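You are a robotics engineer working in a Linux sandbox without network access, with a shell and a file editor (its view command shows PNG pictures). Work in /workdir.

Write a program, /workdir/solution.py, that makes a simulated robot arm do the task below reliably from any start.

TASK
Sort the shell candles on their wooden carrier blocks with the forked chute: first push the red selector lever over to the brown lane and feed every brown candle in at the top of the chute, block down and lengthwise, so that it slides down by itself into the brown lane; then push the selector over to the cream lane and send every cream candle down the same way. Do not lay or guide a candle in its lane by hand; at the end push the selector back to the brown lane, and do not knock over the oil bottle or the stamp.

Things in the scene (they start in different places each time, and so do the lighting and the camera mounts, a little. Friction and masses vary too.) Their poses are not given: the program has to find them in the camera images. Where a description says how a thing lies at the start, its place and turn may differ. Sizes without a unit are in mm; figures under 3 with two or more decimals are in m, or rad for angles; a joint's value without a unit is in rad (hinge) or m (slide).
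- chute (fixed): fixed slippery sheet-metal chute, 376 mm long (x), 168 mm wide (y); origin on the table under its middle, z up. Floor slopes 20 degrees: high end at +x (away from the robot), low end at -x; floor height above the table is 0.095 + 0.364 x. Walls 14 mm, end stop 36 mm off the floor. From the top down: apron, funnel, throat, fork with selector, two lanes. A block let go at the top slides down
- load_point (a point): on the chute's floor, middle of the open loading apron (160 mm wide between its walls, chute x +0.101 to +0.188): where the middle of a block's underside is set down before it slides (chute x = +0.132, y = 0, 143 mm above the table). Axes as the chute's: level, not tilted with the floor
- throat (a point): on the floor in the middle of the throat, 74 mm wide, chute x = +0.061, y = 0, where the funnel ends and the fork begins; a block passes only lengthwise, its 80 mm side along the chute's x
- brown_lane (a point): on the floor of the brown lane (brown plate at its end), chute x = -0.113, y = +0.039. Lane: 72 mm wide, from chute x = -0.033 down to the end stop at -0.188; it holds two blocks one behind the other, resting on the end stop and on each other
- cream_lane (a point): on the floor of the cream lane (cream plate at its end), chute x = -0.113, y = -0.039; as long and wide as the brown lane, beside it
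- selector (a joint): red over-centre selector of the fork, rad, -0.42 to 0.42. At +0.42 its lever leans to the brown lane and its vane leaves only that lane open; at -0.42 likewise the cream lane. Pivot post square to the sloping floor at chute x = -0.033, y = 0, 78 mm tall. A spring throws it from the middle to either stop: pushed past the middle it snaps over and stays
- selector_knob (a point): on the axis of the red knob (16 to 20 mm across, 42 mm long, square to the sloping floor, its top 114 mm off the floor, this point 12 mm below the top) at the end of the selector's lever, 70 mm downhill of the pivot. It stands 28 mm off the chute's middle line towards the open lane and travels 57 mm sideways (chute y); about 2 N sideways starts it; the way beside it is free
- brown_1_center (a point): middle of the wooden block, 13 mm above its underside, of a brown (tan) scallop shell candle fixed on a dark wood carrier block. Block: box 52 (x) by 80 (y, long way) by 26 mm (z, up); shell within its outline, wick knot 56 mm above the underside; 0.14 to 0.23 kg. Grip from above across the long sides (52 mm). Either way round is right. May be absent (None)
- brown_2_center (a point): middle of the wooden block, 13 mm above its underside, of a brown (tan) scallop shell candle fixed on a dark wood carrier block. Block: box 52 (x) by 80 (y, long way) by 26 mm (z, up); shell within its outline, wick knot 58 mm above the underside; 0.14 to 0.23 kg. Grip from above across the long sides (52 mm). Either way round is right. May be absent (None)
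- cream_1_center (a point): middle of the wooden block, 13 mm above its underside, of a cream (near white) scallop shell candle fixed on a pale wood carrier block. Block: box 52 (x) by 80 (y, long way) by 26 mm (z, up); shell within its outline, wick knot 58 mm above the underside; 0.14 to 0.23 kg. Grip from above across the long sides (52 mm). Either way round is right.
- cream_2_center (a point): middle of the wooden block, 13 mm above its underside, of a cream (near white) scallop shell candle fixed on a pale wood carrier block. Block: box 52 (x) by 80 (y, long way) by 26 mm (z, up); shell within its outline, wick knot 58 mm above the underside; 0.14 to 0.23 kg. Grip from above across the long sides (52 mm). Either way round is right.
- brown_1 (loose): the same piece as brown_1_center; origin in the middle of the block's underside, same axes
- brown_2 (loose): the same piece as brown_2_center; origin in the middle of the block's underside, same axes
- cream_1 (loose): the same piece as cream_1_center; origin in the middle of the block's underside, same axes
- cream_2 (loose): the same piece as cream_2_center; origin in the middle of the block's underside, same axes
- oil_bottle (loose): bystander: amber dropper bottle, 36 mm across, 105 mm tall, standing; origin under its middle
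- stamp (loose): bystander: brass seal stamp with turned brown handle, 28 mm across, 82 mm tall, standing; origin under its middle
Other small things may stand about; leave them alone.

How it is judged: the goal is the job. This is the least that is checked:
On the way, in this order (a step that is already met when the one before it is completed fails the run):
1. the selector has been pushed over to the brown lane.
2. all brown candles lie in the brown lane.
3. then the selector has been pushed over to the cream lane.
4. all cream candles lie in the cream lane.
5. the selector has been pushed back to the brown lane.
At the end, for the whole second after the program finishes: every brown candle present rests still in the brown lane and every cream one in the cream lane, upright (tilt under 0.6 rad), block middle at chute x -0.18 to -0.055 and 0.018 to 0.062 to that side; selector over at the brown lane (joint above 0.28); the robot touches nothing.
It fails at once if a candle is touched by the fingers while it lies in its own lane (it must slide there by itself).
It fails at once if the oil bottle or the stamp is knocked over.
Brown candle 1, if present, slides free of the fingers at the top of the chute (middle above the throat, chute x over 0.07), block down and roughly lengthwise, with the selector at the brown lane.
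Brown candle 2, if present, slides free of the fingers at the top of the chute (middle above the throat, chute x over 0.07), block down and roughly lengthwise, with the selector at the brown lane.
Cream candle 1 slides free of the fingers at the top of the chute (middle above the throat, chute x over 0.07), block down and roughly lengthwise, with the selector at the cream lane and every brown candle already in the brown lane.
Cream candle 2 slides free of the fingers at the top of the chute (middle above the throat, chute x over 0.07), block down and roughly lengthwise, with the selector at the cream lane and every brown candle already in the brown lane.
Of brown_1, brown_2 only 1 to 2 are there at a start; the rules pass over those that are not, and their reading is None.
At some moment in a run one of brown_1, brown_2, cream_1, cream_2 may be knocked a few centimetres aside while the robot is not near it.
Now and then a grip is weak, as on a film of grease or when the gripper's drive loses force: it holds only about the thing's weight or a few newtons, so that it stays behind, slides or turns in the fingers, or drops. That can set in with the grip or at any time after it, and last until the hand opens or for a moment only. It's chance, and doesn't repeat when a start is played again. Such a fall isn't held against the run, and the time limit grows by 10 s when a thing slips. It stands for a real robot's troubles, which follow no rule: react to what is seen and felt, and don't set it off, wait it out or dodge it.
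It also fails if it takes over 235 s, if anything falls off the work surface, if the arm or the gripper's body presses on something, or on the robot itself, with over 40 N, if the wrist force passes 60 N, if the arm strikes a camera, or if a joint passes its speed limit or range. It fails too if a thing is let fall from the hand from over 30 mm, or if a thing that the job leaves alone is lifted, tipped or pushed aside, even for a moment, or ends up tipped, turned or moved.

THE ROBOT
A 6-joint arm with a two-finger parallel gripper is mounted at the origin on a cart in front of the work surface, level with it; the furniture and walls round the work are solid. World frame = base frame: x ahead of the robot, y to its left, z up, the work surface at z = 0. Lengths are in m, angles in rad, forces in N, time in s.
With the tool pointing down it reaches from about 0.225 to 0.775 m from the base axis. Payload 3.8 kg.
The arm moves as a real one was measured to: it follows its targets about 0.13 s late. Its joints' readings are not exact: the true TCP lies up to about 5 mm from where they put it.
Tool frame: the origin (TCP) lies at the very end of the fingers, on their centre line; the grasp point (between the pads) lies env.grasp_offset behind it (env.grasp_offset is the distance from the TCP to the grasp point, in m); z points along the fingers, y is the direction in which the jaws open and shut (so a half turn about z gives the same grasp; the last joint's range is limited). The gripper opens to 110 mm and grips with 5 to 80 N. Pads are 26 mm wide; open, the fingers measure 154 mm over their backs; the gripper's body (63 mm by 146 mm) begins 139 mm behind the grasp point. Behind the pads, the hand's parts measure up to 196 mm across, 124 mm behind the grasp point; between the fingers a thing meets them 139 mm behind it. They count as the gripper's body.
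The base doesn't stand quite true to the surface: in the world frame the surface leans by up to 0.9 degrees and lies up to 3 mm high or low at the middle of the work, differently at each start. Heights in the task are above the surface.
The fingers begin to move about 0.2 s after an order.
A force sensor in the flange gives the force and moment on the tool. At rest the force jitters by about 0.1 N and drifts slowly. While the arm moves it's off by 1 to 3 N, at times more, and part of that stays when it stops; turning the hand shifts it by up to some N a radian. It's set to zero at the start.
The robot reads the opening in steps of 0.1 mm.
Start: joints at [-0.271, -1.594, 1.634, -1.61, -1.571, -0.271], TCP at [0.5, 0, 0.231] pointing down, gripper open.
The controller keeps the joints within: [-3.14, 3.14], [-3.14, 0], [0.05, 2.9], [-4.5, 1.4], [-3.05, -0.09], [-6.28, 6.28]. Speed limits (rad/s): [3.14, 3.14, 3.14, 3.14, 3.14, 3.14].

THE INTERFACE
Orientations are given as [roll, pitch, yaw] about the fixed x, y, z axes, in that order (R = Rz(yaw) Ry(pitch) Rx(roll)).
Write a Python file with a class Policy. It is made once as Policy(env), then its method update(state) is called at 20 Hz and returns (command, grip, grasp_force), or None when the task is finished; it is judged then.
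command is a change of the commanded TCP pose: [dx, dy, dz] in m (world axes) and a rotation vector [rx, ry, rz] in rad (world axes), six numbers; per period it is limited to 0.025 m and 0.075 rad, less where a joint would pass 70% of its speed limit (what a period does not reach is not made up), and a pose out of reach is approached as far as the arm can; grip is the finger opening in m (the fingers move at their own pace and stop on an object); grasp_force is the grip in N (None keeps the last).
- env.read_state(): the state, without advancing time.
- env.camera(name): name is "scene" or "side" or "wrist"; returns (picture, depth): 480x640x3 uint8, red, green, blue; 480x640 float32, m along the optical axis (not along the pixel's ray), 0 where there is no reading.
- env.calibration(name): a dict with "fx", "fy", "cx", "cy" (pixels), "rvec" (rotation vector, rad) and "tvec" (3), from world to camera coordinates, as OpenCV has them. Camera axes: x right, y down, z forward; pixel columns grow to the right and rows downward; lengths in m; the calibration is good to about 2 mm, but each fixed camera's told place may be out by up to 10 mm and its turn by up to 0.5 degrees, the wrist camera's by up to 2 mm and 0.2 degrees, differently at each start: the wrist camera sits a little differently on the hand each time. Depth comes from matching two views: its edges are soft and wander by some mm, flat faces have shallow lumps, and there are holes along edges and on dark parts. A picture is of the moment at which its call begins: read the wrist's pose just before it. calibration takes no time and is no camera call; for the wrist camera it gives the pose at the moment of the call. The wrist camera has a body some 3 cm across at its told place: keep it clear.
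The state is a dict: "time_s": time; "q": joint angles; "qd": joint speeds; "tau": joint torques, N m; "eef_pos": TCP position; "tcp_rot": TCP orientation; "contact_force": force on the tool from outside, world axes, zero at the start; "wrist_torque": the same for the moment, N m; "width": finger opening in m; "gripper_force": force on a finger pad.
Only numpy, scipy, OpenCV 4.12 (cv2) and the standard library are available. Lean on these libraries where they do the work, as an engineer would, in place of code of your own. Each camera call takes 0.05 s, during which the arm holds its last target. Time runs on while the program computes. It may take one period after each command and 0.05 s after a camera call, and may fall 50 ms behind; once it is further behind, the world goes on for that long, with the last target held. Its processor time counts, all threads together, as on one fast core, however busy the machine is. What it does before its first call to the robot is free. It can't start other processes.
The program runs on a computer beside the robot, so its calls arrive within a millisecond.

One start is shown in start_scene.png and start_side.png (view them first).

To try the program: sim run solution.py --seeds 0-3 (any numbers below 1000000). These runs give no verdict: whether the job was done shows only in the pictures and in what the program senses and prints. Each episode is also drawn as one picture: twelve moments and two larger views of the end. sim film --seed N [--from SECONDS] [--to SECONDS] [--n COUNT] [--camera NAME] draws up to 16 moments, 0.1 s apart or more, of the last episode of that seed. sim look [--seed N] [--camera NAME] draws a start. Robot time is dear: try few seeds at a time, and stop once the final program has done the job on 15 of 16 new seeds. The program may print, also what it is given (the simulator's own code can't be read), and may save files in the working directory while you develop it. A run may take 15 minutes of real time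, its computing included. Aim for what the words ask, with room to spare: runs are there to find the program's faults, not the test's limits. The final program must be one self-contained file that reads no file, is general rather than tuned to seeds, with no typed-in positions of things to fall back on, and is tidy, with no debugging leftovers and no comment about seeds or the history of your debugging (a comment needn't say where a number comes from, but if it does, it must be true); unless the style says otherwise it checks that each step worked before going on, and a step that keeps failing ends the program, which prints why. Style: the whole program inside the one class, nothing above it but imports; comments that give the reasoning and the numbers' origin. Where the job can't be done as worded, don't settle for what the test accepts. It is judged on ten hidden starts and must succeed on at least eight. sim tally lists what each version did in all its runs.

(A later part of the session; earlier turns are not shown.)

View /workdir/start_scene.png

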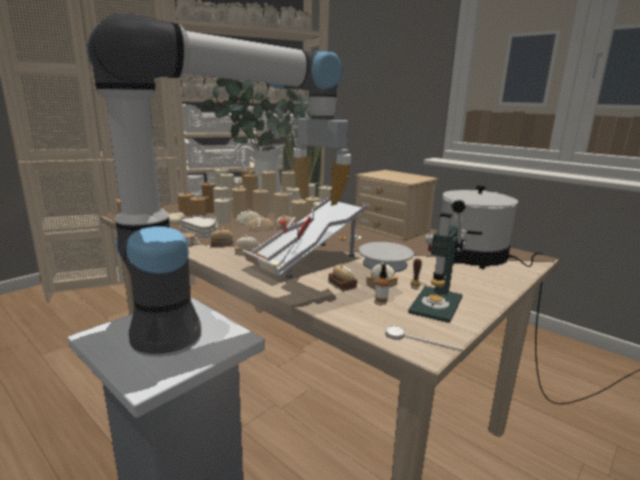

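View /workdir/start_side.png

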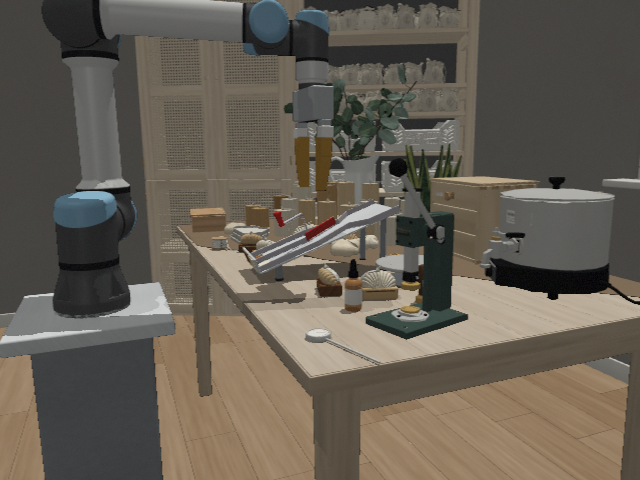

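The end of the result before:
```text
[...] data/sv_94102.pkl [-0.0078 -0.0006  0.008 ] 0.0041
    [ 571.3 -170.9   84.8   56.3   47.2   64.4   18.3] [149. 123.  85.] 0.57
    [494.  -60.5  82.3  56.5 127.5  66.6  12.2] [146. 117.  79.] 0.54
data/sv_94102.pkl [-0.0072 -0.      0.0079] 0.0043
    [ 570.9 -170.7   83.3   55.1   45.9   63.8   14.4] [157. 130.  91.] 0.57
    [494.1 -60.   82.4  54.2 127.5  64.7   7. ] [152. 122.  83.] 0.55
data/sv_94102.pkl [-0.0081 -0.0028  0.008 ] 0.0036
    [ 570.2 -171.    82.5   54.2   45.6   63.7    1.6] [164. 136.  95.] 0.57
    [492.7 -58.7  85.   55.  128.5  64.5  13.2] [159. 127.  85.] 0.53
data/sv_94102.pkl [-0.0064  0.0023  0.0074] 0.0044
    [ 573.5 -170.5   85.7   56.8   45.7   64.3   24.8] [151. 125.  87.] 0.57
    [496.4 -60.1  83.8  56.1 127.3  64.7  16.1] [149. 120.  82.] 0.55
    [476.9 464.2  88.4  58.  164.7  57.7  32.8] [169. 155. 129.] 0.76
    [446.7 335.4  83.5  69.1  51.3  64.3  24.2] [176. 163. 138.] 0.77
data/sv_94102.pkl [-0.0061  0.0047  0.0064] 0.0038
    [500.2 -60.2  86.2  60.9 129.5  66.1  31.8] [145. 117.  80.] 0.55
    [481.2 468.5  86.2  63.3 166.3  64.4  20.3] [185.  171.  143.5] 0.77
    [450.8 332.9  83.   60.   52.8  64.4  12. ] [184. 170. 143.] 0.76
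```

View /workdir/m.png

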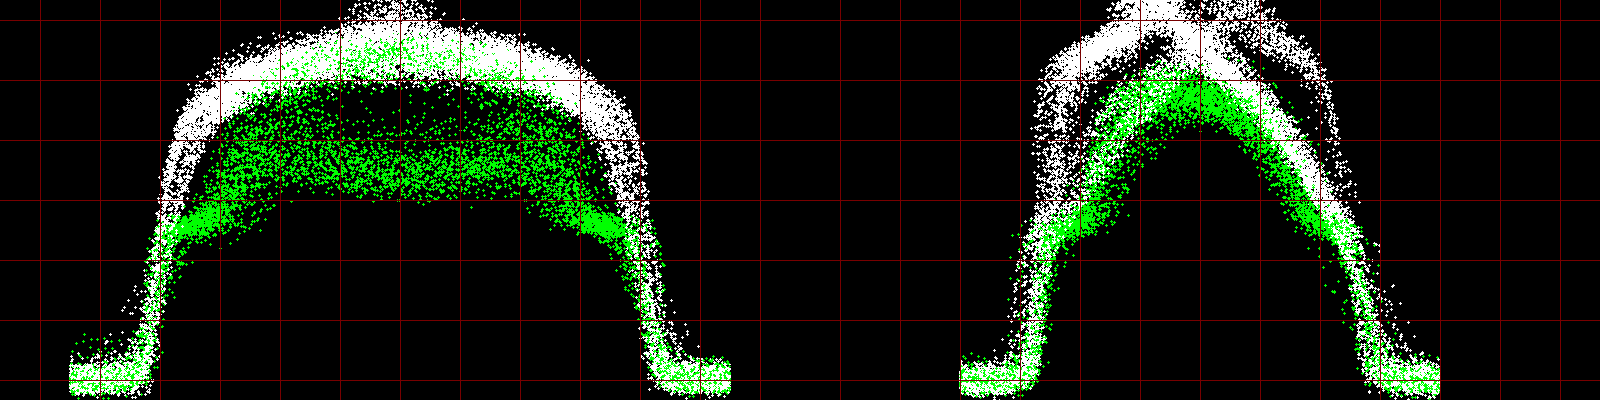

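```bash
cd /workdir; cat > solution.py <<'E'
import itertools
from types import SimpleNamespace

import cv2
import numpy as np
from scipy import ndimage
from scipy.optimize import least_squares
from scipy.spatial import cKDTree
from scipy.spatial.transform import Rotation


class Policy:
    """Sorts the shell candles down the forked chute.

    The job is one generator, _job, which yields a command per period. Everything is measured with
    the wrist camera: it rides on the hand, so most of the arm's own position error cancels.

    Poses are 4x4 matrices. The "hand" frame is the tool frame turned over: origin at the TCP,
    x towards the camera's side, y along the jaws, z up the fingers. A candle's frame has its origin
    under the block and x along the 80 mm side, so a plain grip has the same axes as the candle.
    """

    class Failed(Exception):
        """A step kept failing; the message says which."""

    # From the task description.
    SLOPE = np.radians(20)
    FLOOR_HEIGHT = 0.095             # of the chute's floor at chute x = 0
    CHUTE_HALF = (0.188, 0.084)
    LOAD_X = 0.132
    LANE_TOP_X = -0.033
    LANE_Y = 0.039
    SIDE = {"brown": 1, "cream": -1}  # sign of chute y of each lane
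    BLOCK = (0.080, 0.052, 0.026)
    OPEN = 0.110
    REACH = (0.225, 0.775)

    TRAVEL_HEIGHT = 0.21   # fingertips clear the chute, whose top is 0.177 above the table
    SURVEY_HEIGHT = 0.38   # from here the camera covers about 0.8 m across
    GRIP_HEIGHT = 0.007    # fingertips above the block's underside: 19 mm of pad on the wood
    GRIP_FORCE = 40.0      # far more than a 2.3 N candle needs, so that it cannot pivot
    PERIOD = 0.05

    def __init__(self, env):
        self.env = env
        self.state = env.read_state()
        self.target = self._hand()
        self.opening = self.OPEN
        self.camera_in_hand = (np.linalg.inv(self._hand()) @ self._camera()[0])[:3, 3]
        self.table = np.eye(4)   # frame on the work surface
        self.chute = None        # the chute's own frame
        self.floor = None        # frame on its sloping floor: x uphill, z square to the floor
        self.white = 1.0         # blue/red of the bare metal, the tint of the light
        self.tall = None         # points of everything taller than a candle
        self.waiting = []        # candles last seen off the chute
        self.script = self._job()

    def update(self, state):
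        self.state = state
        try:
            return next(self.script, None)
        except self.Failed as why:
            print("Stopped:", why)
            return None

    # ------------------------------------------------------------------ the job

    def _job(self):
        yield from self._survey()
        for colour in ("brown", "cream"):
            yield from self._set_selector(colour)
            yield from self._feed_all(colour)
        yield from self._set_selector("brown")
        view = yield from self._view_chute()
        print("Done:", {colour: self._count_lane(view, colour) for colour in self.SIDE})

    def _survey(self):
        """Looks over the right, middle and left of the arm's reach and lists the candles."""
        views = []
        for x, y in ((0.50, -0.18), (0.54, 0.10), (0.48, 0.36)):
            yield from self._move(self._pose([x, y, self.SURVEY_HEIGHT]))
            views.append(self._look())
        if self.chute is None:
            points = np.vstack([v.points[v.solid][::3] for v in views])
            self._find_table(points)
            self._find_chute(points)
            self.tall = points[self._into(self.table, points)[:, 2] > 0.075]
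            view = yield from self._view_chute()
            self._refine_chute(view)
        self.waiting = []
        seen = [c for v in views for c in self._find_candles(v, self.table)]
        for candle in sorted(seen, key=lambda c: c.slant):
            if all(self._apart(candle, other) > 0.035 for other in self.waiting):
                self.waiting.append(candle)

    def _set_selector(self, colour):
        """Pushes the knob over with the flat inner face of one finger of the open hand."""
        side = self.SIDE[colour]
        for attempt in range(4):
            knob = self._find_knob((yield from self._view_chute()))
            if side * knob[1] > 0.02:   # it rests 28 mm from the middle
                return
            if attempt == 3:
                break
            # The knob point lies at chute x = -0.128, z = 0.157 (from the lever's given sizes) and
            # swings 6 mm further downhill at mid-stroke. The pad starts 14 mm clear of the knob and
            # leaves it 16 mm past the middle, short of the stop; the spring does the rest.
            start, end = (side * (face + self.OPEN / 2) for face in (-0.052, 0.006 + 0.004 * attempt))
            above, beside, over, away = (
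                self.chute @ self._pose([-0.132, y, z])
                for y, z in ((start, self.TRAVEL_HEIGHT), (start, 0.149), (end, 0.149), (end, self.TRAVEL_HEIGHT)))
            yield from self._move(above)
            if (yield from self._move(beside, speed=0.08, force_limit=8)):
                yield from self._move(over, speed=0.05, force_limit=15)
            away[:2, 3] = self.target[:2, 3]
            yield from self._move(away, settle=0)
        raise self.Failed(f"the selector does not go over to the {colour} lane")

    def _feed_all(self, colour):
        """Feeds candles until the lane is seen to hold all of this colour."""
        expected = 2 if colour == "cream" else min(2, max(1, sum(c.colour == colour for c in self.waiting)))
        for _ in range(expected + 5):
            candle = next((c for c in self.waiting if c.colour == colour), None)
            if candle is None:
                yield from self._survey()
                continue
            self.waiting = [c for c in self.waiting if c is not candle]
            held = yield from self._pick(candle)
            if held is not None:
                yield from self._feed(held)
            view = yield from self._view_chute()
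            if self._count_lane(view, colour) >= expected:
                return
        raise self.Failed(f"could not get {expected} {colour} candle(s) into their lane")

    def _pick(self, candle):
        """Grips and lifts a candle. Returns how it sits in the hand, or None if that fails."""
        for _ in range(4):
            # Look again from straight above: the outline is truest there, and it may have moved.
            view = yield from self._view_from_above(candle)
            found = self._find_again(view, candle, 0.10)
            if found is None:
                return None
            moved, candle = self._apart(found, candle), found
            if moved > 0.03:
                continue
            grip, self.opening = self._plan_grip(view, candle)
            hover = grip @ self._pose([0, 0, 0.075])   # fingertips just above the wick
            yield from self._move(self._raised(hover), settle=0)
            yield from self._move(hover, speed=0.2)
            found = self._find_again(self._look(), candle, 0.010)
            if found is not None and (yield from self._move(grip, speed=0.06, force_limit=8)):
                held = yield from self._close_and_lift(candle)
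                if held is not None:
                    return held
            yield from self._move(hover, self._raised(hover), speed=0.15, settle=0)
        return None

    def _close_and_lift(self, candle):
        grip, opening = self.target, self.opening
        yield from self._fingers(0.0)
        if self._block_between_pads():
            held = SimpleNamespace(pose=np.linalg.inv(grip) @ candle.pose, shape=self._points_in_hand())
            # The pads have centred and squared the block; only its pitch and place along them remain.
            up = held.pose[:3, 2]
            held.pose = self._pose(held.pose[:3, 3] * [1, 0, 1], pitch=np.arctan2(up[0], up[2]))
            yield from self._move(grip @ self._pose([0, 0, 0.022]), speed=0.08, settle=3)
            slip = self._slip(held)
            if slip is not None and self._is_small(slip):
                return held
            print("The candle slipped on lifting: setting it down to grip again.")
            if slip is not None:
                yield from self._move(grip, speed=0.02, force_limit=5)
        yield from self._fingers(opening)
        return None

    def _feed(self, held):
        """Carries the candle to the apron, sets it flat on the slope and lets go."""
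        load = self.floor @ self._pose([self.LOAD_X / np.cos(self.SLOPE), 0, 0])

        def hand_for(block_in_hand, y, z):
            return load @ self._pose([0, y, z]) @ np.linalg.inv(block_in_hand)

        # Come in from the side of the apron, never over the lanes, where a dropped candle could not
        # be fetched back. 28 mm off the floor clears the 14 mm wall.
        side = np.sign(self._into(self.chute, self.target[:3, 3])[1])
        clear = self.target @ self._pose([0, 0, 0.05])
        way = [clear, self._raised(clear, 0.18), hand_for(held.pose, side * 0.13, 0.030), hand_for(held.pose, 0, 0.028)]
        yield from self._move(*way, settle=3, while_true=self._block_between_pads)
        slip = self._slip(held)
        if slip is None:
            print("The candle was lost on the way.")
        else:
            block = slip @ held.pose
            yield from self._move(hand_for(block, 0, 0.007), speed=0.08, settle=3)
            yield from self._move(hand_for(block, 0, -0.006), speed=0.012, force_limit=3)
        yield from self._fingers(0.085)
        yield from self._wait(6)
        yield from self._move(self._raised(self.target @ self._pose([0, 0, 0.08])), settle=0)

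    # ------------------------------------------------------------------ motion

    def _command(self, pose):
        shift = pose[:3, 3] - self.target[:3, 3]
        turn = Rotation.from_matrix(pose[:3, :3] @ self.target[:3, :3].T).as_rotvec()
        self.target = pose
        return np.r_[shift, turn], self.opening, self.GRIP_FORCE

    def _wait(self, periods):
        for _ in range(periods):
            yield self._command(self.target)

    def _move(self, *way, speed=0.3, settle=7, force_limit=None, while_true=None):
        """Moves the hand through the poses. Returns False if a force or the condition stopped it."""
        # Yaw is interpolated as a plain number within +-pi, so the last joint never winds up.
        knots = np.array([np.r_[p[:3, 3], Rotation.from_matrix(p[:3, :3]).as_euler("ZYX")]
                          for p in (self.target, *way)])
        legs = np.diff(knots, axis=0)
        # 1.2 rad/s is 80% of the turn allowed per period.
        times = np.r_[0, np.cumsum(np.maximum(np.linalg.norm(legs[:, :3], axis=1) / speed,
                                              np.linalg.norm(legs[:, 3:], axis=1) / 1.2) + 1e-6)]
        # A running mean ramps the speed (about 1 m/s^2 at most) and rounds the corners.
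        ramp = 3 if speed > 0.1 else 1
        clock = np.arange(1 - ramp, np.ceil(times[-1] / self.PERIOD) + ramp + 1) * self.PERIOD
        path = np.column_stack([np.interp(clock, times, column) for column in knots.T])
        path = ndimage.uniform_filter1d(path, 2 * ramp + 1, axis=0, mode="nearest")
        force_before = np.array(self.state["contact_force"])
        for row in np.vstack([path] + [path[-1]] * settle):
            yield self._command(self._pose(row[:3], *row[3:]))
            if force_limit and np.linalg.norm(self.state["contact_force"] - force_before) > force_limit:
                yield self._command(self._hand())   # the target runs ahead of the arm: take it back
                yield from self._wait(3)
                return False
            if while_true and not while_true():
                yield from self._wait(5)
                return False
        if settle >= 7 and np.linalg.norm(self.state["eef_pos"] - self.target[:3, 3]) > 0.002:
            self.target = self._hand()   # the controller cut a step short; count on from where it is
        return True

    def _fingers(self, opening):
        """Orders an opening and waits until the fingers, which start 0.2 s late, have stopped."""
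        self.opening = opening
        yield from self._wait(6)
        for _ in range(20):
            before = self.state["width"]
            yield from self._wait(2)
            if abs(self.state["width"] - before) < 0.0003:
                return

    def _raised(self, pose, height=TRAVEL_HEIGHT):
        """The pose moved straight up to at least this height above the table."""
        return self._pose([0, 0, max(0.0, height - self._into(self.table, pose[:3, 3])[2])]) @ pose

    def _view_chute(self):
        """From this pose the whole chute is in the picture, its low end between the fingers."""
        self.opening = self.OPEN
        yield from self._move(self.chute @ self._pose([0.02, 0, 0.33], pitch=-0.2))
        return self._look()

    def _view_from_above(self, candle):
        self.opening = self.OPEN
        pose = self._raised(self._pose(candle.pose[:3, 3] - self.camera_in_hand * [1, 1, 0]))
        while pose[2, 3] < self.SURVEY_HEIGHT and self._clearance(self._into(pose, self.tall), self.OPEN) < 0.025:
            pose[2, 3] += 0.02
        yield from self._move(pose)
        return self._look()

    # ------------------------------------------------------------------ grip planning

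    def _clearance(self, points, opening):
        """Least distance from points, in the hand frame, to the hand and its camera."""
        if len(points) == 0:
            return np.inf
        x, y, z = np.abs(points[:, 0]), np.abs(points[:, 1]), points[:, 2]

        def outside(*excess):
            return np.linalg.norm(np.maximum(excess, 0), axis=0) + np.minimum(np.max(excess, axis=0), 0)

        # The fingers are wedges, as the wrist camera shows them: 7 mm thick at the tip, 43 mm from
        # about 85 mm up. The body is 63 by 146 mm and starts 158 mm up; the camera is some 30 mm across.
        thickness = np.clip(0.007 + 0.43 * z, 0.007, 0.043)
        fingers = outside(x - np.clip(0.013 + 0.06 * z, 0.013, 0.022), y - opening / 2 - thickness, -z)
        body = outside(x - np.where(z < 0.23, 0.032, 0.05), y - 0.073, 0.158 - z)
        to_camera = points - self.camera_in_hand
        camera = outside(np.hypot(to_camera[:, 0], to_camera[:, 1]) - 0.03, -to_camera[:, 2] - 0.03)
        return min(fingers.min(), body.min(), camera.min())

    def _plan_grip(self, view, candle):
        """The plainest grip across the block that leaves room round the hand: (pose, opening)."""
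        points = self._into(candle.pose, np.vstack([view.points[view.valid], self.tall]))
        own = np.all(np.abs(points) < [0.047, 0.033, 0.075], axis=1)
        points = points[~own & (points[:, 2] > 0.010) & (np.hypot(points[:, 0], points[:, 1]) < 0.09 + 0.7 * points[:, 2])]
        cells = np.round(points / 0.004).astype(int) @ [1, 1000, 1000000]
        points = points[np.unique(cells, return_index=True)[1]]

        options = []
        for flip, roll, pitch, shift, opening in itertools.product(
                (0, np.pi), (0, -0.1, 0.1, -0.2, 0.2, -0.3, 0.3), (0, -0.25, 0.25), (0, -0.012, 0.012), (0.076, 0.066)):
            # A rolled hand is raised so that its lower fingertip stays off the table.
            height = max(self.GRIP_HEIGHT, 0.004 + abs(np.sin(roll)) * opening / 2 + abs(np.sin(pitch)) * 0.013)
            grip = self._pose([shift, 0, height], flip, pitch, roll)
            in_chute = self.chute[:3, :3].T @ candle.pose[:3, :3] @ grip[:3, 0]
            turn = abs(np.arctan2(in_chute[1], in_chute[0]))
            # Costs are in mm of clearance that each departure from the plain grip must buy.
            cost = 25 * abs(roll) + 10 * abs(pitch) + 200 * abs(shift) + 200 * (0.076 - opening) + turn
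            options.append((cost, grip, opening))
        best = (np.inf,)
        for cost, grip, opening in sorted(options, key=lambda option: option[0]):
            if cost >= best[0]:
                break
            room = self._clearance(self._into(grip, points), opening)
            total = cost + 1000 * max(0.0, 0.010 - room) + 2000 * max(0.0, 0.003 - room)
            if total < best[0]:
                best = (total, grip, opening, room)
        _, grip, opening, room = best
        return candle.pose @ grip, opening

    # ------------------------------------------------------------------ the candle in the hand

    def _block_between_pads(self):
        return abs(self.state["width"] - self.BLOCK[1]) < 0.005

    def _points_in_hand(self):
        view = self._look()
        points = self._into(view.hand, view.points[view.solid])
        return points[np.all(np.abs(points - [0, 0, 0.035]) < [0.06, 0.022, 0.05], axis=1)]

    def _slip(self, held):
        """How the candle has moved between the pads since they closed; None if it is gone."""
        if not self._block_between_pads():
            return None
        now = self._points_in_hand()
        before = held.shape[self._into(held.pose, held.shape)[:, 2] > 0.02]
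        if min(len(now), len(before)) < 500:
            return None
        before, tree = before[::len(before) // 300], cKDTree(now)

        def motion(v):   # flat pads leave it free only to slide along them and to pivot
            return self._pose([v[0], 0, v[1]], pitch=v[2])

        fit = least_squares(lambda v: tree.query(self._out_of(motion(v), before))[0], np.zeros(3),
                            x_scale=[1, 1, 25], loss="soft_l1", f_scale=0.002, max_nfev=25)
        return motion(fit.x)

    @staticmethod
    def _is_small(slip):
        return np.linalg.norm(slip[:3, 3]) < 0.005 and abs(slip[0, 2]) < 0.1

    # ------------------------------------------------------------------ perception

    def _camera(self):
        calibration = self.env.calibration("wrist")
        to_camera = np.eye(4)
        to_camera[:3, :3] = Rotation.from_rotvec(np.ravel(calibration["rvec"])).as_matrix()
        to_camera[:3, 3] = np.ravel(calibration["tvec"])
        return np.linalg.inv(to_camera), calibration

    def _look(self):
        """A wrist picture with a world point per pixel. "valid" leaves out holes and the fingers;
        "solid" also the false slopes which the soft depth hangs from every edge."""
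        self.state = self.env.read_state()
        hand, (camera, k) = self._hand(), self._camera()
        picture, depth = self.env.camera("wrist")
        row, column = np.indices(depth.shape)
        points = self._out_of(camera, np.dstack([(column - k["cx"]) / k["fx"] * depth,
                                                 (row - k["cy"]) / k["fy"] * depth, depth]))
        x, y, z = np.moveaxis(self._into(hand, points), -1, 0)
        beyond_pad = np.abs(y) - self.state["width"] / 2
        fingers = (np.abs(x) < 0.03) & (beyond_pad > -0.002) & (beyond_pad < 0.05) & (z > -0.005)
        valid = (depth > 0) & (cv2.dilate(fingers.astype(np.uint8), np.ones((13, 13))) == 0)
        # A step of 2% of the depth over three pixels is a face seen at more than 75 degrees.
        solid = valid & (cv2.morphologyEx(depth, cv2.MORPH_GRADIENT, np.ones((3, 3))) < 0.02 * depth)
        return SimpleNamespace(picture=picture.astype(np.float32), points=points, valid=valid, solid=solid,
                               hand=hand, eye=camera[:3, 3])

    def _find_table(self, points):
        """Fits the plane, narrowing the band from the stated lean and height down to the noise."""
        points = points[points[:, 0] > self.REACH[0]][::5]
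        design, plane = np.c_[points[:, :2], np.ones(len(points))], np.zeros(3)
        for band in (0.02, 0.008, 0.004, 0.002):
            near = np.abs(design @ plane - points[:, 2]) < band
            plane = np.linalg.lstsq(design[near], points[near, 2], rcond=None)[0]
        self.table = self._pose([0, 0, plane[2]], pitch=-plane[0], roll=plane[1])

    def _place_chute(self, chute):
        self.chute = chute
        self.floor = chute @ self._pose([0, 0, self.FLOOR_HEIGHT], pitch=-self.SLOPE)

    def _find_chute(self, points):
        """Rough pose: the heading and offset at which most points lie on a 20 degree slope."""
        points = self._into(self.table, points)
        points = points[(points[:, 2] > 0.03) & (points[:, 2] < 0.17)]
        chute_x = (points[:, 2] - self.FLOOR_HEIGHT) / np.tan(self.SLOPE)
        best = (0,)
        for yaw in np.radians(np.arange(-60, 61, 2)):
            offset = points[:, :2] @ [np.cos(yaw), np.sin(yaw)] - chute_x
            votes, edges = np.histogram(offset, bins=125, range=(0, 1))
            if votes.max() > best[0]:
                best = (votes.max(), yaw, edges[votes.argmax()] + 0.004, offset)
        if best[0] < 1000:
            raise self.Failed("the chute is not in view")
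        _, yaw, along, offset = best
        across = np.median(points[np.abs(offset - along) < 0.006, :2] @ [-np.sin(yaw), np.cos(yaw)])
        self._place_chute(self.table @ self._pose(yaw=yaw) @ self._pose([along, across, 0]))

    def _refine_chute(self, view):
        """Heading and middle line from the outline, x from the top edge, height from the floor."""
        for _ in range(2):
            points, off_floor = self._into(self.chute, view.points), self._into(self.floor, view.points)[..., 2]
            labels, _ = ndimage.label(view.solid & (np.abs(off_floor - 0.005) < 0.013) & (points[..., 2] > 0.02))
            sheet = labels == 1 + np.bincount(labels.ravel())[1:].argmax()
            outline, (length, width) = self._rectangle(points[sheet])
            self._place_chute(self.chute @ outline @ self._pose([length / 2 - self.CHUTE_HALF[0], 0, 0]))
            x, y, z = np.moveaxis(self._into(self.floor, view.points), -1, 0)
            apron = view.solid & (np.abs(x - 0.14) < 0.04) & (np.abs(y) < 0.04)
            if abs(width - 2 * self.CHUTE_HALF[1]) > 0.02 or not apron.any():
                raise self.Failed("what was taken for the chute does not have its outline")
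            self._place_chute(self.chute @ self._pose([0, 0, np.median(z[apron]) / np.cos(self.SLOPE)]))
        self.white = self._blue_to_red(view.picture[apron])

    def _find_knob(self, view):
        """The knob's head in the chute frame: the only red thing that high off the floor."""
        x, y, z = np.moveaxis(self._into(self.floor, view.points), -1, 0)
        red = view.picture[..., 0] > 1.8 * view.picture[..., 1:].max(axis=2)
        knob = view.valid & red & (np.abs(x + 0.1) < 0.03) & (np.abs(y) < 0.05) & (np.abs(z - 0.11) < 0.02)
        if knob.sum() < 15:
            raise self.Failed("the selector's knob is not in view")
        return np.median(self._into(self.chute, view.points[knob]), axis=0)

    def _count_lane(self, view, colour):
        """How many of the lane's two places, counted from the end stop, hold a candle."""
        x, y, z = np.moveaxis(self._into(self.floor, view.points[view.solid]), -1, 0)
        for count in range(2):
            middle = -self.CHUTE_HALF[0] / np.cos(self.SLOPE) + (count + 0.5) * self.BLOCK[0]
            # Below 68 mm, which leaves out the lever above the lane.
            place = (np.abs(x - middle) < 0.025) & (np.abs(y - self.SIDE[colour] * self.LANE_Y) < 0.018) & (z < 0.068)
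            if place.sum() < 50 or np.mean(z[place] > 0.02) < 0.7:
                return count
        return 2

    def _find_candles(self, view, ground):
        """Upright candles standing on the plane z = 0 of the frame "ground"."""
        points = self._into(ground, view.points)
        height = points[..., 2]
        x, y, z = np.moveaxis(self._into(self.floor, view.points), -1, 0)
        chute = (np.abs(x) < 0.215) & (np.abs(y) < self.CHUTE_HALF[1] + 0.004) & (z > -0.012)
        raised = view.solid & ~chute & (height > 0.015)
        # Shell tops stay apart even where blocks touch: each raised pixel goes to the nearest top.
        tops, _ = ndimage.label(ndimage.binary_opening(ndimage.binary_closing(raised & (height > 0.044)), iterations=2))
        distance, nearest = ndimage.distance_transform_edt(tops == 0, return_indices=True)
        eye = self._into(ground, view.eye)
        pixel = eye[2] / 450
        owner = np.where(raised & (distance * pixel < 0.03), tops[tuple(nearest)], 0)
        candles = []
        for label, window in enumerate(ndimage.find_objects(owner), 1):
            if window is None:
                continue
            parts, _ = ndimage.label(owner[window] == label)
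            mask = parts == 1 + np.bincount(parts.ravel())[1:].argmax()
            body = points[window][mask]
            outline, (length, width) = self._rectangle(body)
            pose = ground @ outline
            top = np.percentile(body[:, 2], 98)
            fill = cv2.contourArea(cv2.convexHull(body[:, :2].astype(np.float32))) / max(length * width, 1e-9)
            if (0.070 < length < 0.095 and 0.044 < width < 0.066 and 0.050 < top < 0.072 and fill > 0.85
                    and np.hypot(*pose[:2, 3]) < self.REACH[1]):
                # Against the bare metal, blue/red is about 0.57 on a tan shell and 0.80 on a cream one.
                tint = self._blue_to_red(view.picture[window][mask][body[:, 2] > 0.035]) / self.white
                candles.append(SimpleNamespace(pose=pose, ground=ground, colour="cream" if tint > 0.68 else "brown",
                                               slant=np.linalg.norm(eye[:2] - outline[:2, 3]) / eye[2],
                                               info=np.round([length, width, top, fill, tint], 3)))
        return candles

    def _find_again(self, view, candle, within):
        near = [c for c in self._find_candles(view, candle.ground)
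                if c.colour == candle.colour and self._apart(c, candle) < within]
        return min(near, key=lambda c: self._apart(c, candle), default=None)

    @staticmethod
    def _blue_to_red(pixels):
        return np.median(pixels[:, 2] / np.maximum(pixels[:, 0], 1))

    # ------------------------------------------------------------------ geometry

    def _hand(self):
        roll, pitch, yaw = self.state["tcp_rot"]
        return self._pose(self.state["eef_pos"], yaw, pitch, roll) @ self._pose(pitch=np.pi)

    def _rectangle(self, points):
        """Smallest rectangle round the points' x, y: its pose (x the long way, forwards) and size."""
        (x, y), (length, width), degrees = cv2.minAreaRect((points[:, :2] * 1000).astype(np.float32))
        if length < width:
            length, width, degrees = width, length, degrees + 90
        return self._pose([x / 1000, y / 1000, 0], np.radians((degrees + 90) % 180 - 90)), (length / 1000, width / 1000)

    @staticmethod
    def _pose(position=(0, 0, 0), yaw=0.0, pitch=0.0, roll=0.0):
        pose = np.eye(4)
        pose[:3, :3] = Rotation.from_euler("ZYX", [yaw, pitch, roll]).as_matrix()
        pose[:3, 3] = position
        return pose

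    @staticmethod
    def _into(frame, points):
        return (points - frame[:3, 3]) @ frame[:3, :3]

    @staticmethod
    def _out_of(frame, points):
        return points @ frame[:3, :3].T + frame[:3, 3]

    @staticmethod
    def _apart(a, b):
        return np.linalg.norm(a.pose[:3, 3] - b.pose[:3, 3])
E
cat > devtail.py <<'E'

import pickle, time, os
np.set_printoptions(precision=4, suppress=True, linewidth=200)
Base = Policy
class Env:
    def __init__(s, e): s.e=e; s.frames=[]; s.grasp_offset=e.grasp_offset
    def read_state(s): return s.e.read_state()
    def calibration(s,n): return s.e.calibration(n)
    def camera(s,n):
        st=s.e.read_state(); cal=s.e.calibration(n); im,d=s.e.camera(n)
        s.frames.append(dict(st=st,cal=cal,im=im,d=d)); return im,d
def v6(p): return np.r_[p[:3,3],Rotation.from_matrix(p[:3,:3]).as_euler('ZYX')]
class Policy(Base):
    def __init__(s, env):
        super().__init__(Env(env)); s.log=[]; s.tag=str(int(time.time()*1000)%10**8)
    def P(s,*a): print('%.1f #%d'%(s.state['time_s'],len(s.env.frames)-1),*a)
    def update(s, st):
        s.log.append(np.r_[st['time_s'],st['eef_pos'],st['contact_force'],st['width'],st['gripper_force'],s.opening,s.target[:3,3],st['wrist_torque']])
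        try: r=super().update(st)
        except Exception:
            import traceback; print(traceback.format_exc()); r=None
        if r is None or st['time_s']>225:
            print('tag',s.tag)
            pickle.dump(dict(frames=s.env.frames,log=np.array(s.log),table=s.table,chute=s.chute,white=s.white,tall=s.tall),open('data/r_%s.pkl'%s.tag,'wb')); return None
        return r
    def _survey(s,*a,**k):
        r=yield from super()._survey(*a,**k)
        s.P('chute',v6(s.chute)[:4],'dz %.4f'%s._into(s.table,s.chute[:3,3])[2],'white %.2f'%s.white)
        for c in s.waiting: s.P('  ',c.colour,v6(c.pose)[:4],getattr(c,'info',''))
        return r
    def _find_knob(s,v):
        k=super()._find_knob(v)
        if VERB: s.P('knob',k)
        return k
    def _find_again(s,v,c,w):
        f=super()._find_again(v,c,w)
        if f is None: s.P('again None',w)
        elif VERB or s._apart(f,c)>.006: s.P('again',v6(np.linalg.inv(c.pose)@f.pose)[:4],getattr(f,'info',''))
        return f
    def _plan_grip(s,v,c,*a,**k):
        t=time.process_time(); r=super()._plan_grip(v,c,*a,**k)
        if r is None: s.P('no grip'); return r
        p=s._into(c.pose,np.vstack([v.points[v.valid][::3],s.tall])); p=p[~np.all(abs(p)<[.047,.033,.075],1)&(p[:,2]>.01)]
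        g=np.linalg.inv(c.pose)@r[0]
        s.P('grip',c.colour,v6(g),r[1],'room %.4f'%s._clearance(s._into(g,p),r[1]),'cpu %.2f'%(time.process_time()-t)); return r
    def _slip(s,h):
        r=super()._slip(h)
        if VERB or r is None or abs(v6(r)[:3]).max()>.001 or abs(v6(r)[4])>.02: s.P('slip',None if r is None else v6(r)[[0,2,4]],s.state['width'],round(s.state['gripper_force'],1))
        return r
    def _count_lane(s,v,c):
        r=super()._count_lane(v,c)
        if VERB: s.P('lane',c,r)
        return r
    def _move(s,*w,**k):
        r=yield from super()._move(*w,**k)
        if not r and (VERB or k.get('force_limit')!=3): s.P('stopped',{a:b for a,b in k.items() if a!='while_true'},s._into(w[-1],s.target[:3,3]),s.state['contact_force'])
        return r
E
cat > dev.sh <<'E'
#!/bin/bash
# dev.sh seeds verbose [extra]
cd /workdir; (cat solution.py; echo "VERB=${2:-0}"; cat devtail.py $3) > dev.py; sim run dev.py --seeds $1
E
chmod +x dev.sh; time ./dev.sh 0 1
```

```text
seed 0: stopped at 101.72 s: the program stopped with an error, or used up its computing time (101.72 s, 0.32 s of it while the program computed)
  peaks (forces smoothed over 0.04 s; joint_speed as a share of its limit): {'wrist_N': 11.11, 'joint_speed': 0.44}
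  printed:
    Traceback (most recent call last):
      File "/workdir/dev.py", line 539, in update
        pickle.dump(dict(frames=s.env.frames,log=np.array(s.log),table=s.table,chute=s.chute,white=s.white,tall=s.tall),open('data/r_%s.pkl'%s.tag,'wb')); return None
        ~~~~~~~~~~~^^^^^^^^^^^^^^^^^^^^^^^^^^^^^^^^^^^^^^^^^^^^^^^^^^^^^^^^^^^^^^^^^^^^^^^^^^^^^^^^^^^^^^^^^^^^^^^^^^^^^^^^^^^^^^^^^^^^^^^^^^^^^^^^^^^^^^
    OSError: [Errno 27] File too large
    6.4 #3 chute [ 0.5548  0.0857  0.0086 -0.1053] dz -0.0015 white 1.02
    6.4 #3    brown [0.5664 0.358  0.0135 0.1444] [0.074 0.048 0.059 0.87  0.563]
    6.4 #3    cream [ 0.4642 -0.1506  0.0068 -0.2711] [0.078 0.048 0.061 0.884 0.828]
    6.4 #3    brown [ 0.4573  0.2663  0.0118 -1.3931] [0.076 0.05  0.058 0.954 0.605]
    7.3 #4 knob [-0.1233 -0.029   0.1654]
    13.4 #5 knob [-0.1223  0.0266  0.1629]
    15.3 #6 again None 0.1
    17.1 #7 lane brown 0
    18.9 #8 again [ 0.0015 -0.0045  0.      0.0132] [0.072 0.047 0.058 0.853 0.598]
    18.9 #8 grip brown [ 0.     0.     0.007 -0.     0.     0.   ] 0.076 room 0.0321 cpu 0.04
    21.7 #9 again [0.0025 0.002  0.     0.015 ] [0.077 0.05  0.057 0.859 0.602]
    24.6 #11 slip [ 0.0001  0.     -0.0003] 0.049665 40.0
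    27.1 #12 slip [-0.0003 -0.0001  0.0026] 0.049665 40.0
    28.5 #12 stopped {'speed': 0.012, 'force_limit': 3} [-0.0002 -0.      0.0076] [0.3189 0.0257 1.7696]
    31.1 #13 lane brown 1
    36.0 #16 chute [ 0.5548  0.0857  0.0086 -0.1053] dz -0.0015 white 1.02
    36.0 #16    brown [0.565  0.3577 0.0135 0.1586] [0.077 0.048 0.059 0.873 0.563]
    36.0 #16    cream [ 0.4645 -0.1502  0.0068 -0.2736] [0.078 0.049 0.06  0.864 0.829]
    36.0 #16    cream [ 0.4956 -0.053   0.0082 -0.9252] [0.077 0.051 0.061 0.858 0.829]
    37.3 #17 again [ 0.0025  0.0001 -0.      0.0149] [0.077 0.049 0.058 0.852 0.564]
    37.3 #17 grip brown [ 0.    -0.     0.007  0.     0.    -0.   ] 0.076 room 0.0291 cpu 0.04
    39.3 #18 again None 0.01
    41.5 #19 again [-0.0002  0.0004  0.     -0.0503] [0.076 0.048 0.059 0.853 0.563]
    41.5 #19 grip brown [ 0.     0.     0.007  0.     0.    -0.   ] 0.076 room 0.0280 cpu 0.03
    43.4 #20 again [ 0.0005 -0.0023 -0.      0.0263] [0.079 0.049 0.058 0.864 0.577]
    46.3 #22 slip [-0.      0.0002  0.0042] 0.049665 40.0
    48.4 #23 slip [-0.0002  0.0002  0.0033] 0.049665 40.0
    49.8 #23 stopped {'speed': 0.012, 'force_limit': 3} [-0.0002 -0.      0.0082] [ 0.0785 -0.2455  1.6923]
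    52.4 #24 lane brown 2
    53.1 #25 knob [-0.1221  0.0268  0.1633]
    59.3 #26 knob [-0.1231 -0.0283  0.1647]
    61.0 #27 again None 0.1
    62.8 #28 lane cream 0
    64.3 #29 again [-0.003   0.0017 -0.      0.0353] [0.076 0.048 0.06  0.86  0.828]
    64.3 #29 grip cream [-0.      0.      0.0072 -0.      0.25   -0.    ] 0.066 room 0.0072 cpu 0.05
    66.8 #30 again [ 0.0058 -0.0008  0.     -0.0062] [0.075 0.049 0.057 0.869 0.829]
    69.6 #32 slip [ 0.0002 -0.     -0.0016] 0.04977 40.0
    71.8 #33 slip [-0.0002 -0.     -0.0027] 0.04977 40.0
    73.3 #33 stopped {'speed': 0.012, 'force_limit': 3} [-0.0018  0.      0.0065] [-0.1554  0.1392  1.6419]
    76.0 #34 lane cream 1
    80.9 #37 chute [ 0.5548  0.0857  0.0086 -0.1053] dz -0.0015 white 1.02
    86.8 #40 chute [ 0.5548  0.0857  0.0086 -0.1053] dz -0.0015 white 1.02
    86.8 #40    cream [ 0.4641 -0.1495  0.0068 -0.2968] [0.078 0.049 0.061 0.851 0.829]
    89.2 #41 again None 0.1
    91.0 #42 lane cream 1
    95.9 #45 chute [ 0.5548  0.0857  0.0086 -0.1053] dz -0.0015 white 1.02
    101.7 #48 chute [ 0.5548  0.0857  0.0086 -0.1053] dz -0.0015 white 1.02
    101.7 #48    cream [ 0.4638 -0.1513  0.0068 -0.2393] [0.079 0.049 0.061 0.852 0.828]
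    Stopped: could not get 2 cream candle(s) into their lane
    tag 13980620
seed 0 drawn, picture: /workdir/pics/film_5_0.png
1 run

real	1m36.402s
user	0m0.032s
sys	0m0.018s
```

View /workdir/pics/film_5_0.png

```bash
cd /workdir; ls -la data; df -h . | tail -1
```

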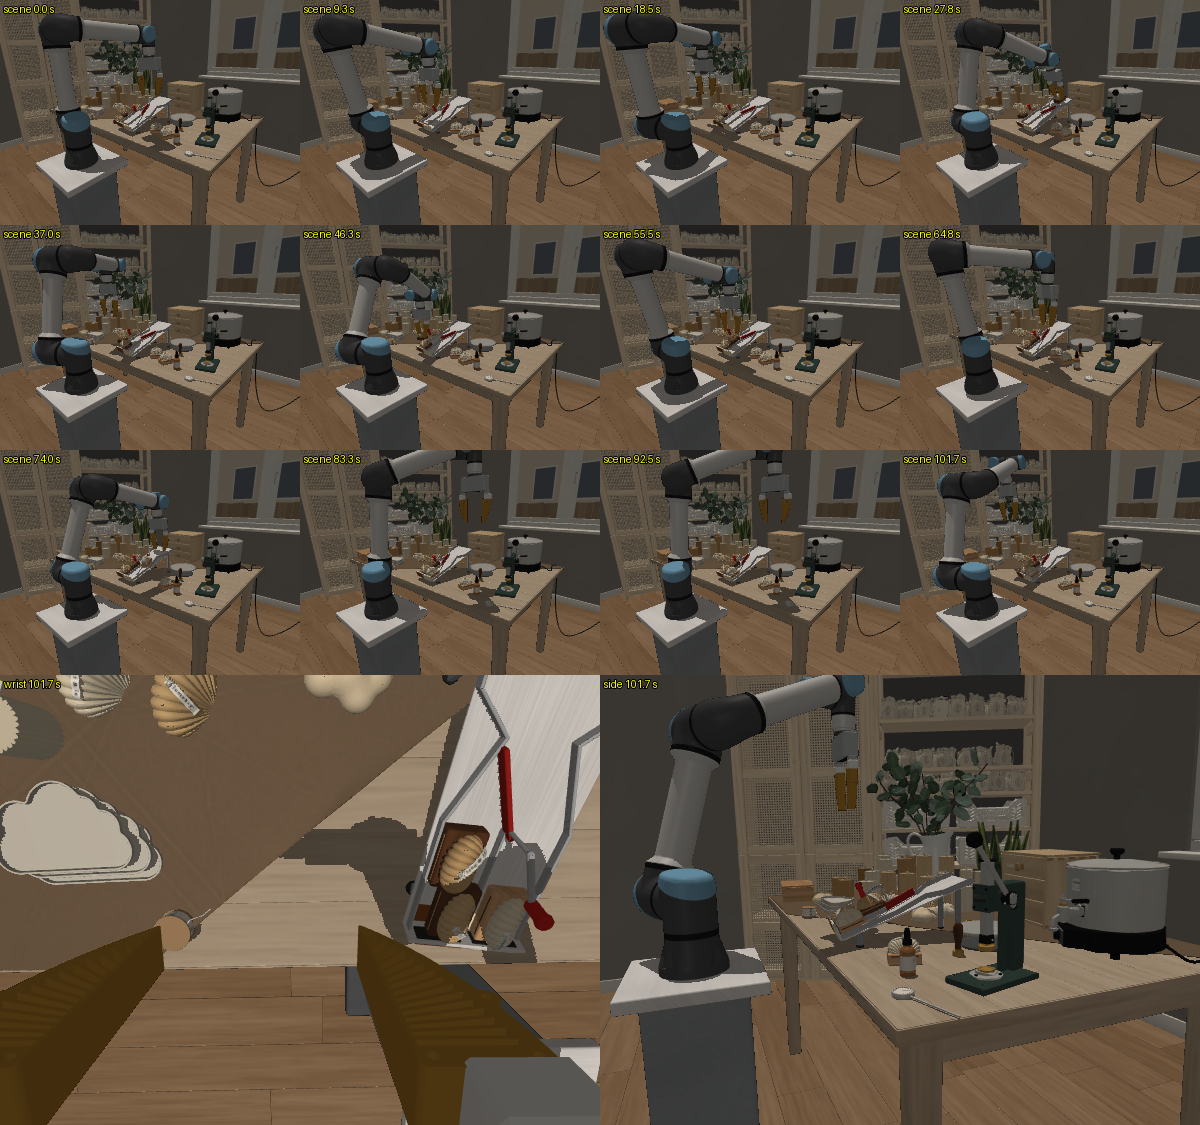

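```text
total 124376
drwxr-xr-x 2 agent agent     4096 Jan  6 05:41 .
drwxr-xr-x 4 agent agent     4096 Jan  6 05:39 ..
-rw-r--r-- 1 agent agent 67108864 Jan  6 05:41 r_13980620.pkl
-rw-r--r-- 1 agent agent 15058524 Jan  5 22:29 sv_10419.pkl
-rw-r--r-- 1 agent agent 15058524 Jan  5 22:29 sv_49993.pkl
-rw-r--r-- 1 agent agent 15058524 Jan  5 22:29 sv_55613.pkl
-rw-r--r-- 1 agent agent 15058524 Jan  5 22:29 sv_94102.pkl
/dev/vda        252G  1.8G   80G   3% /
```

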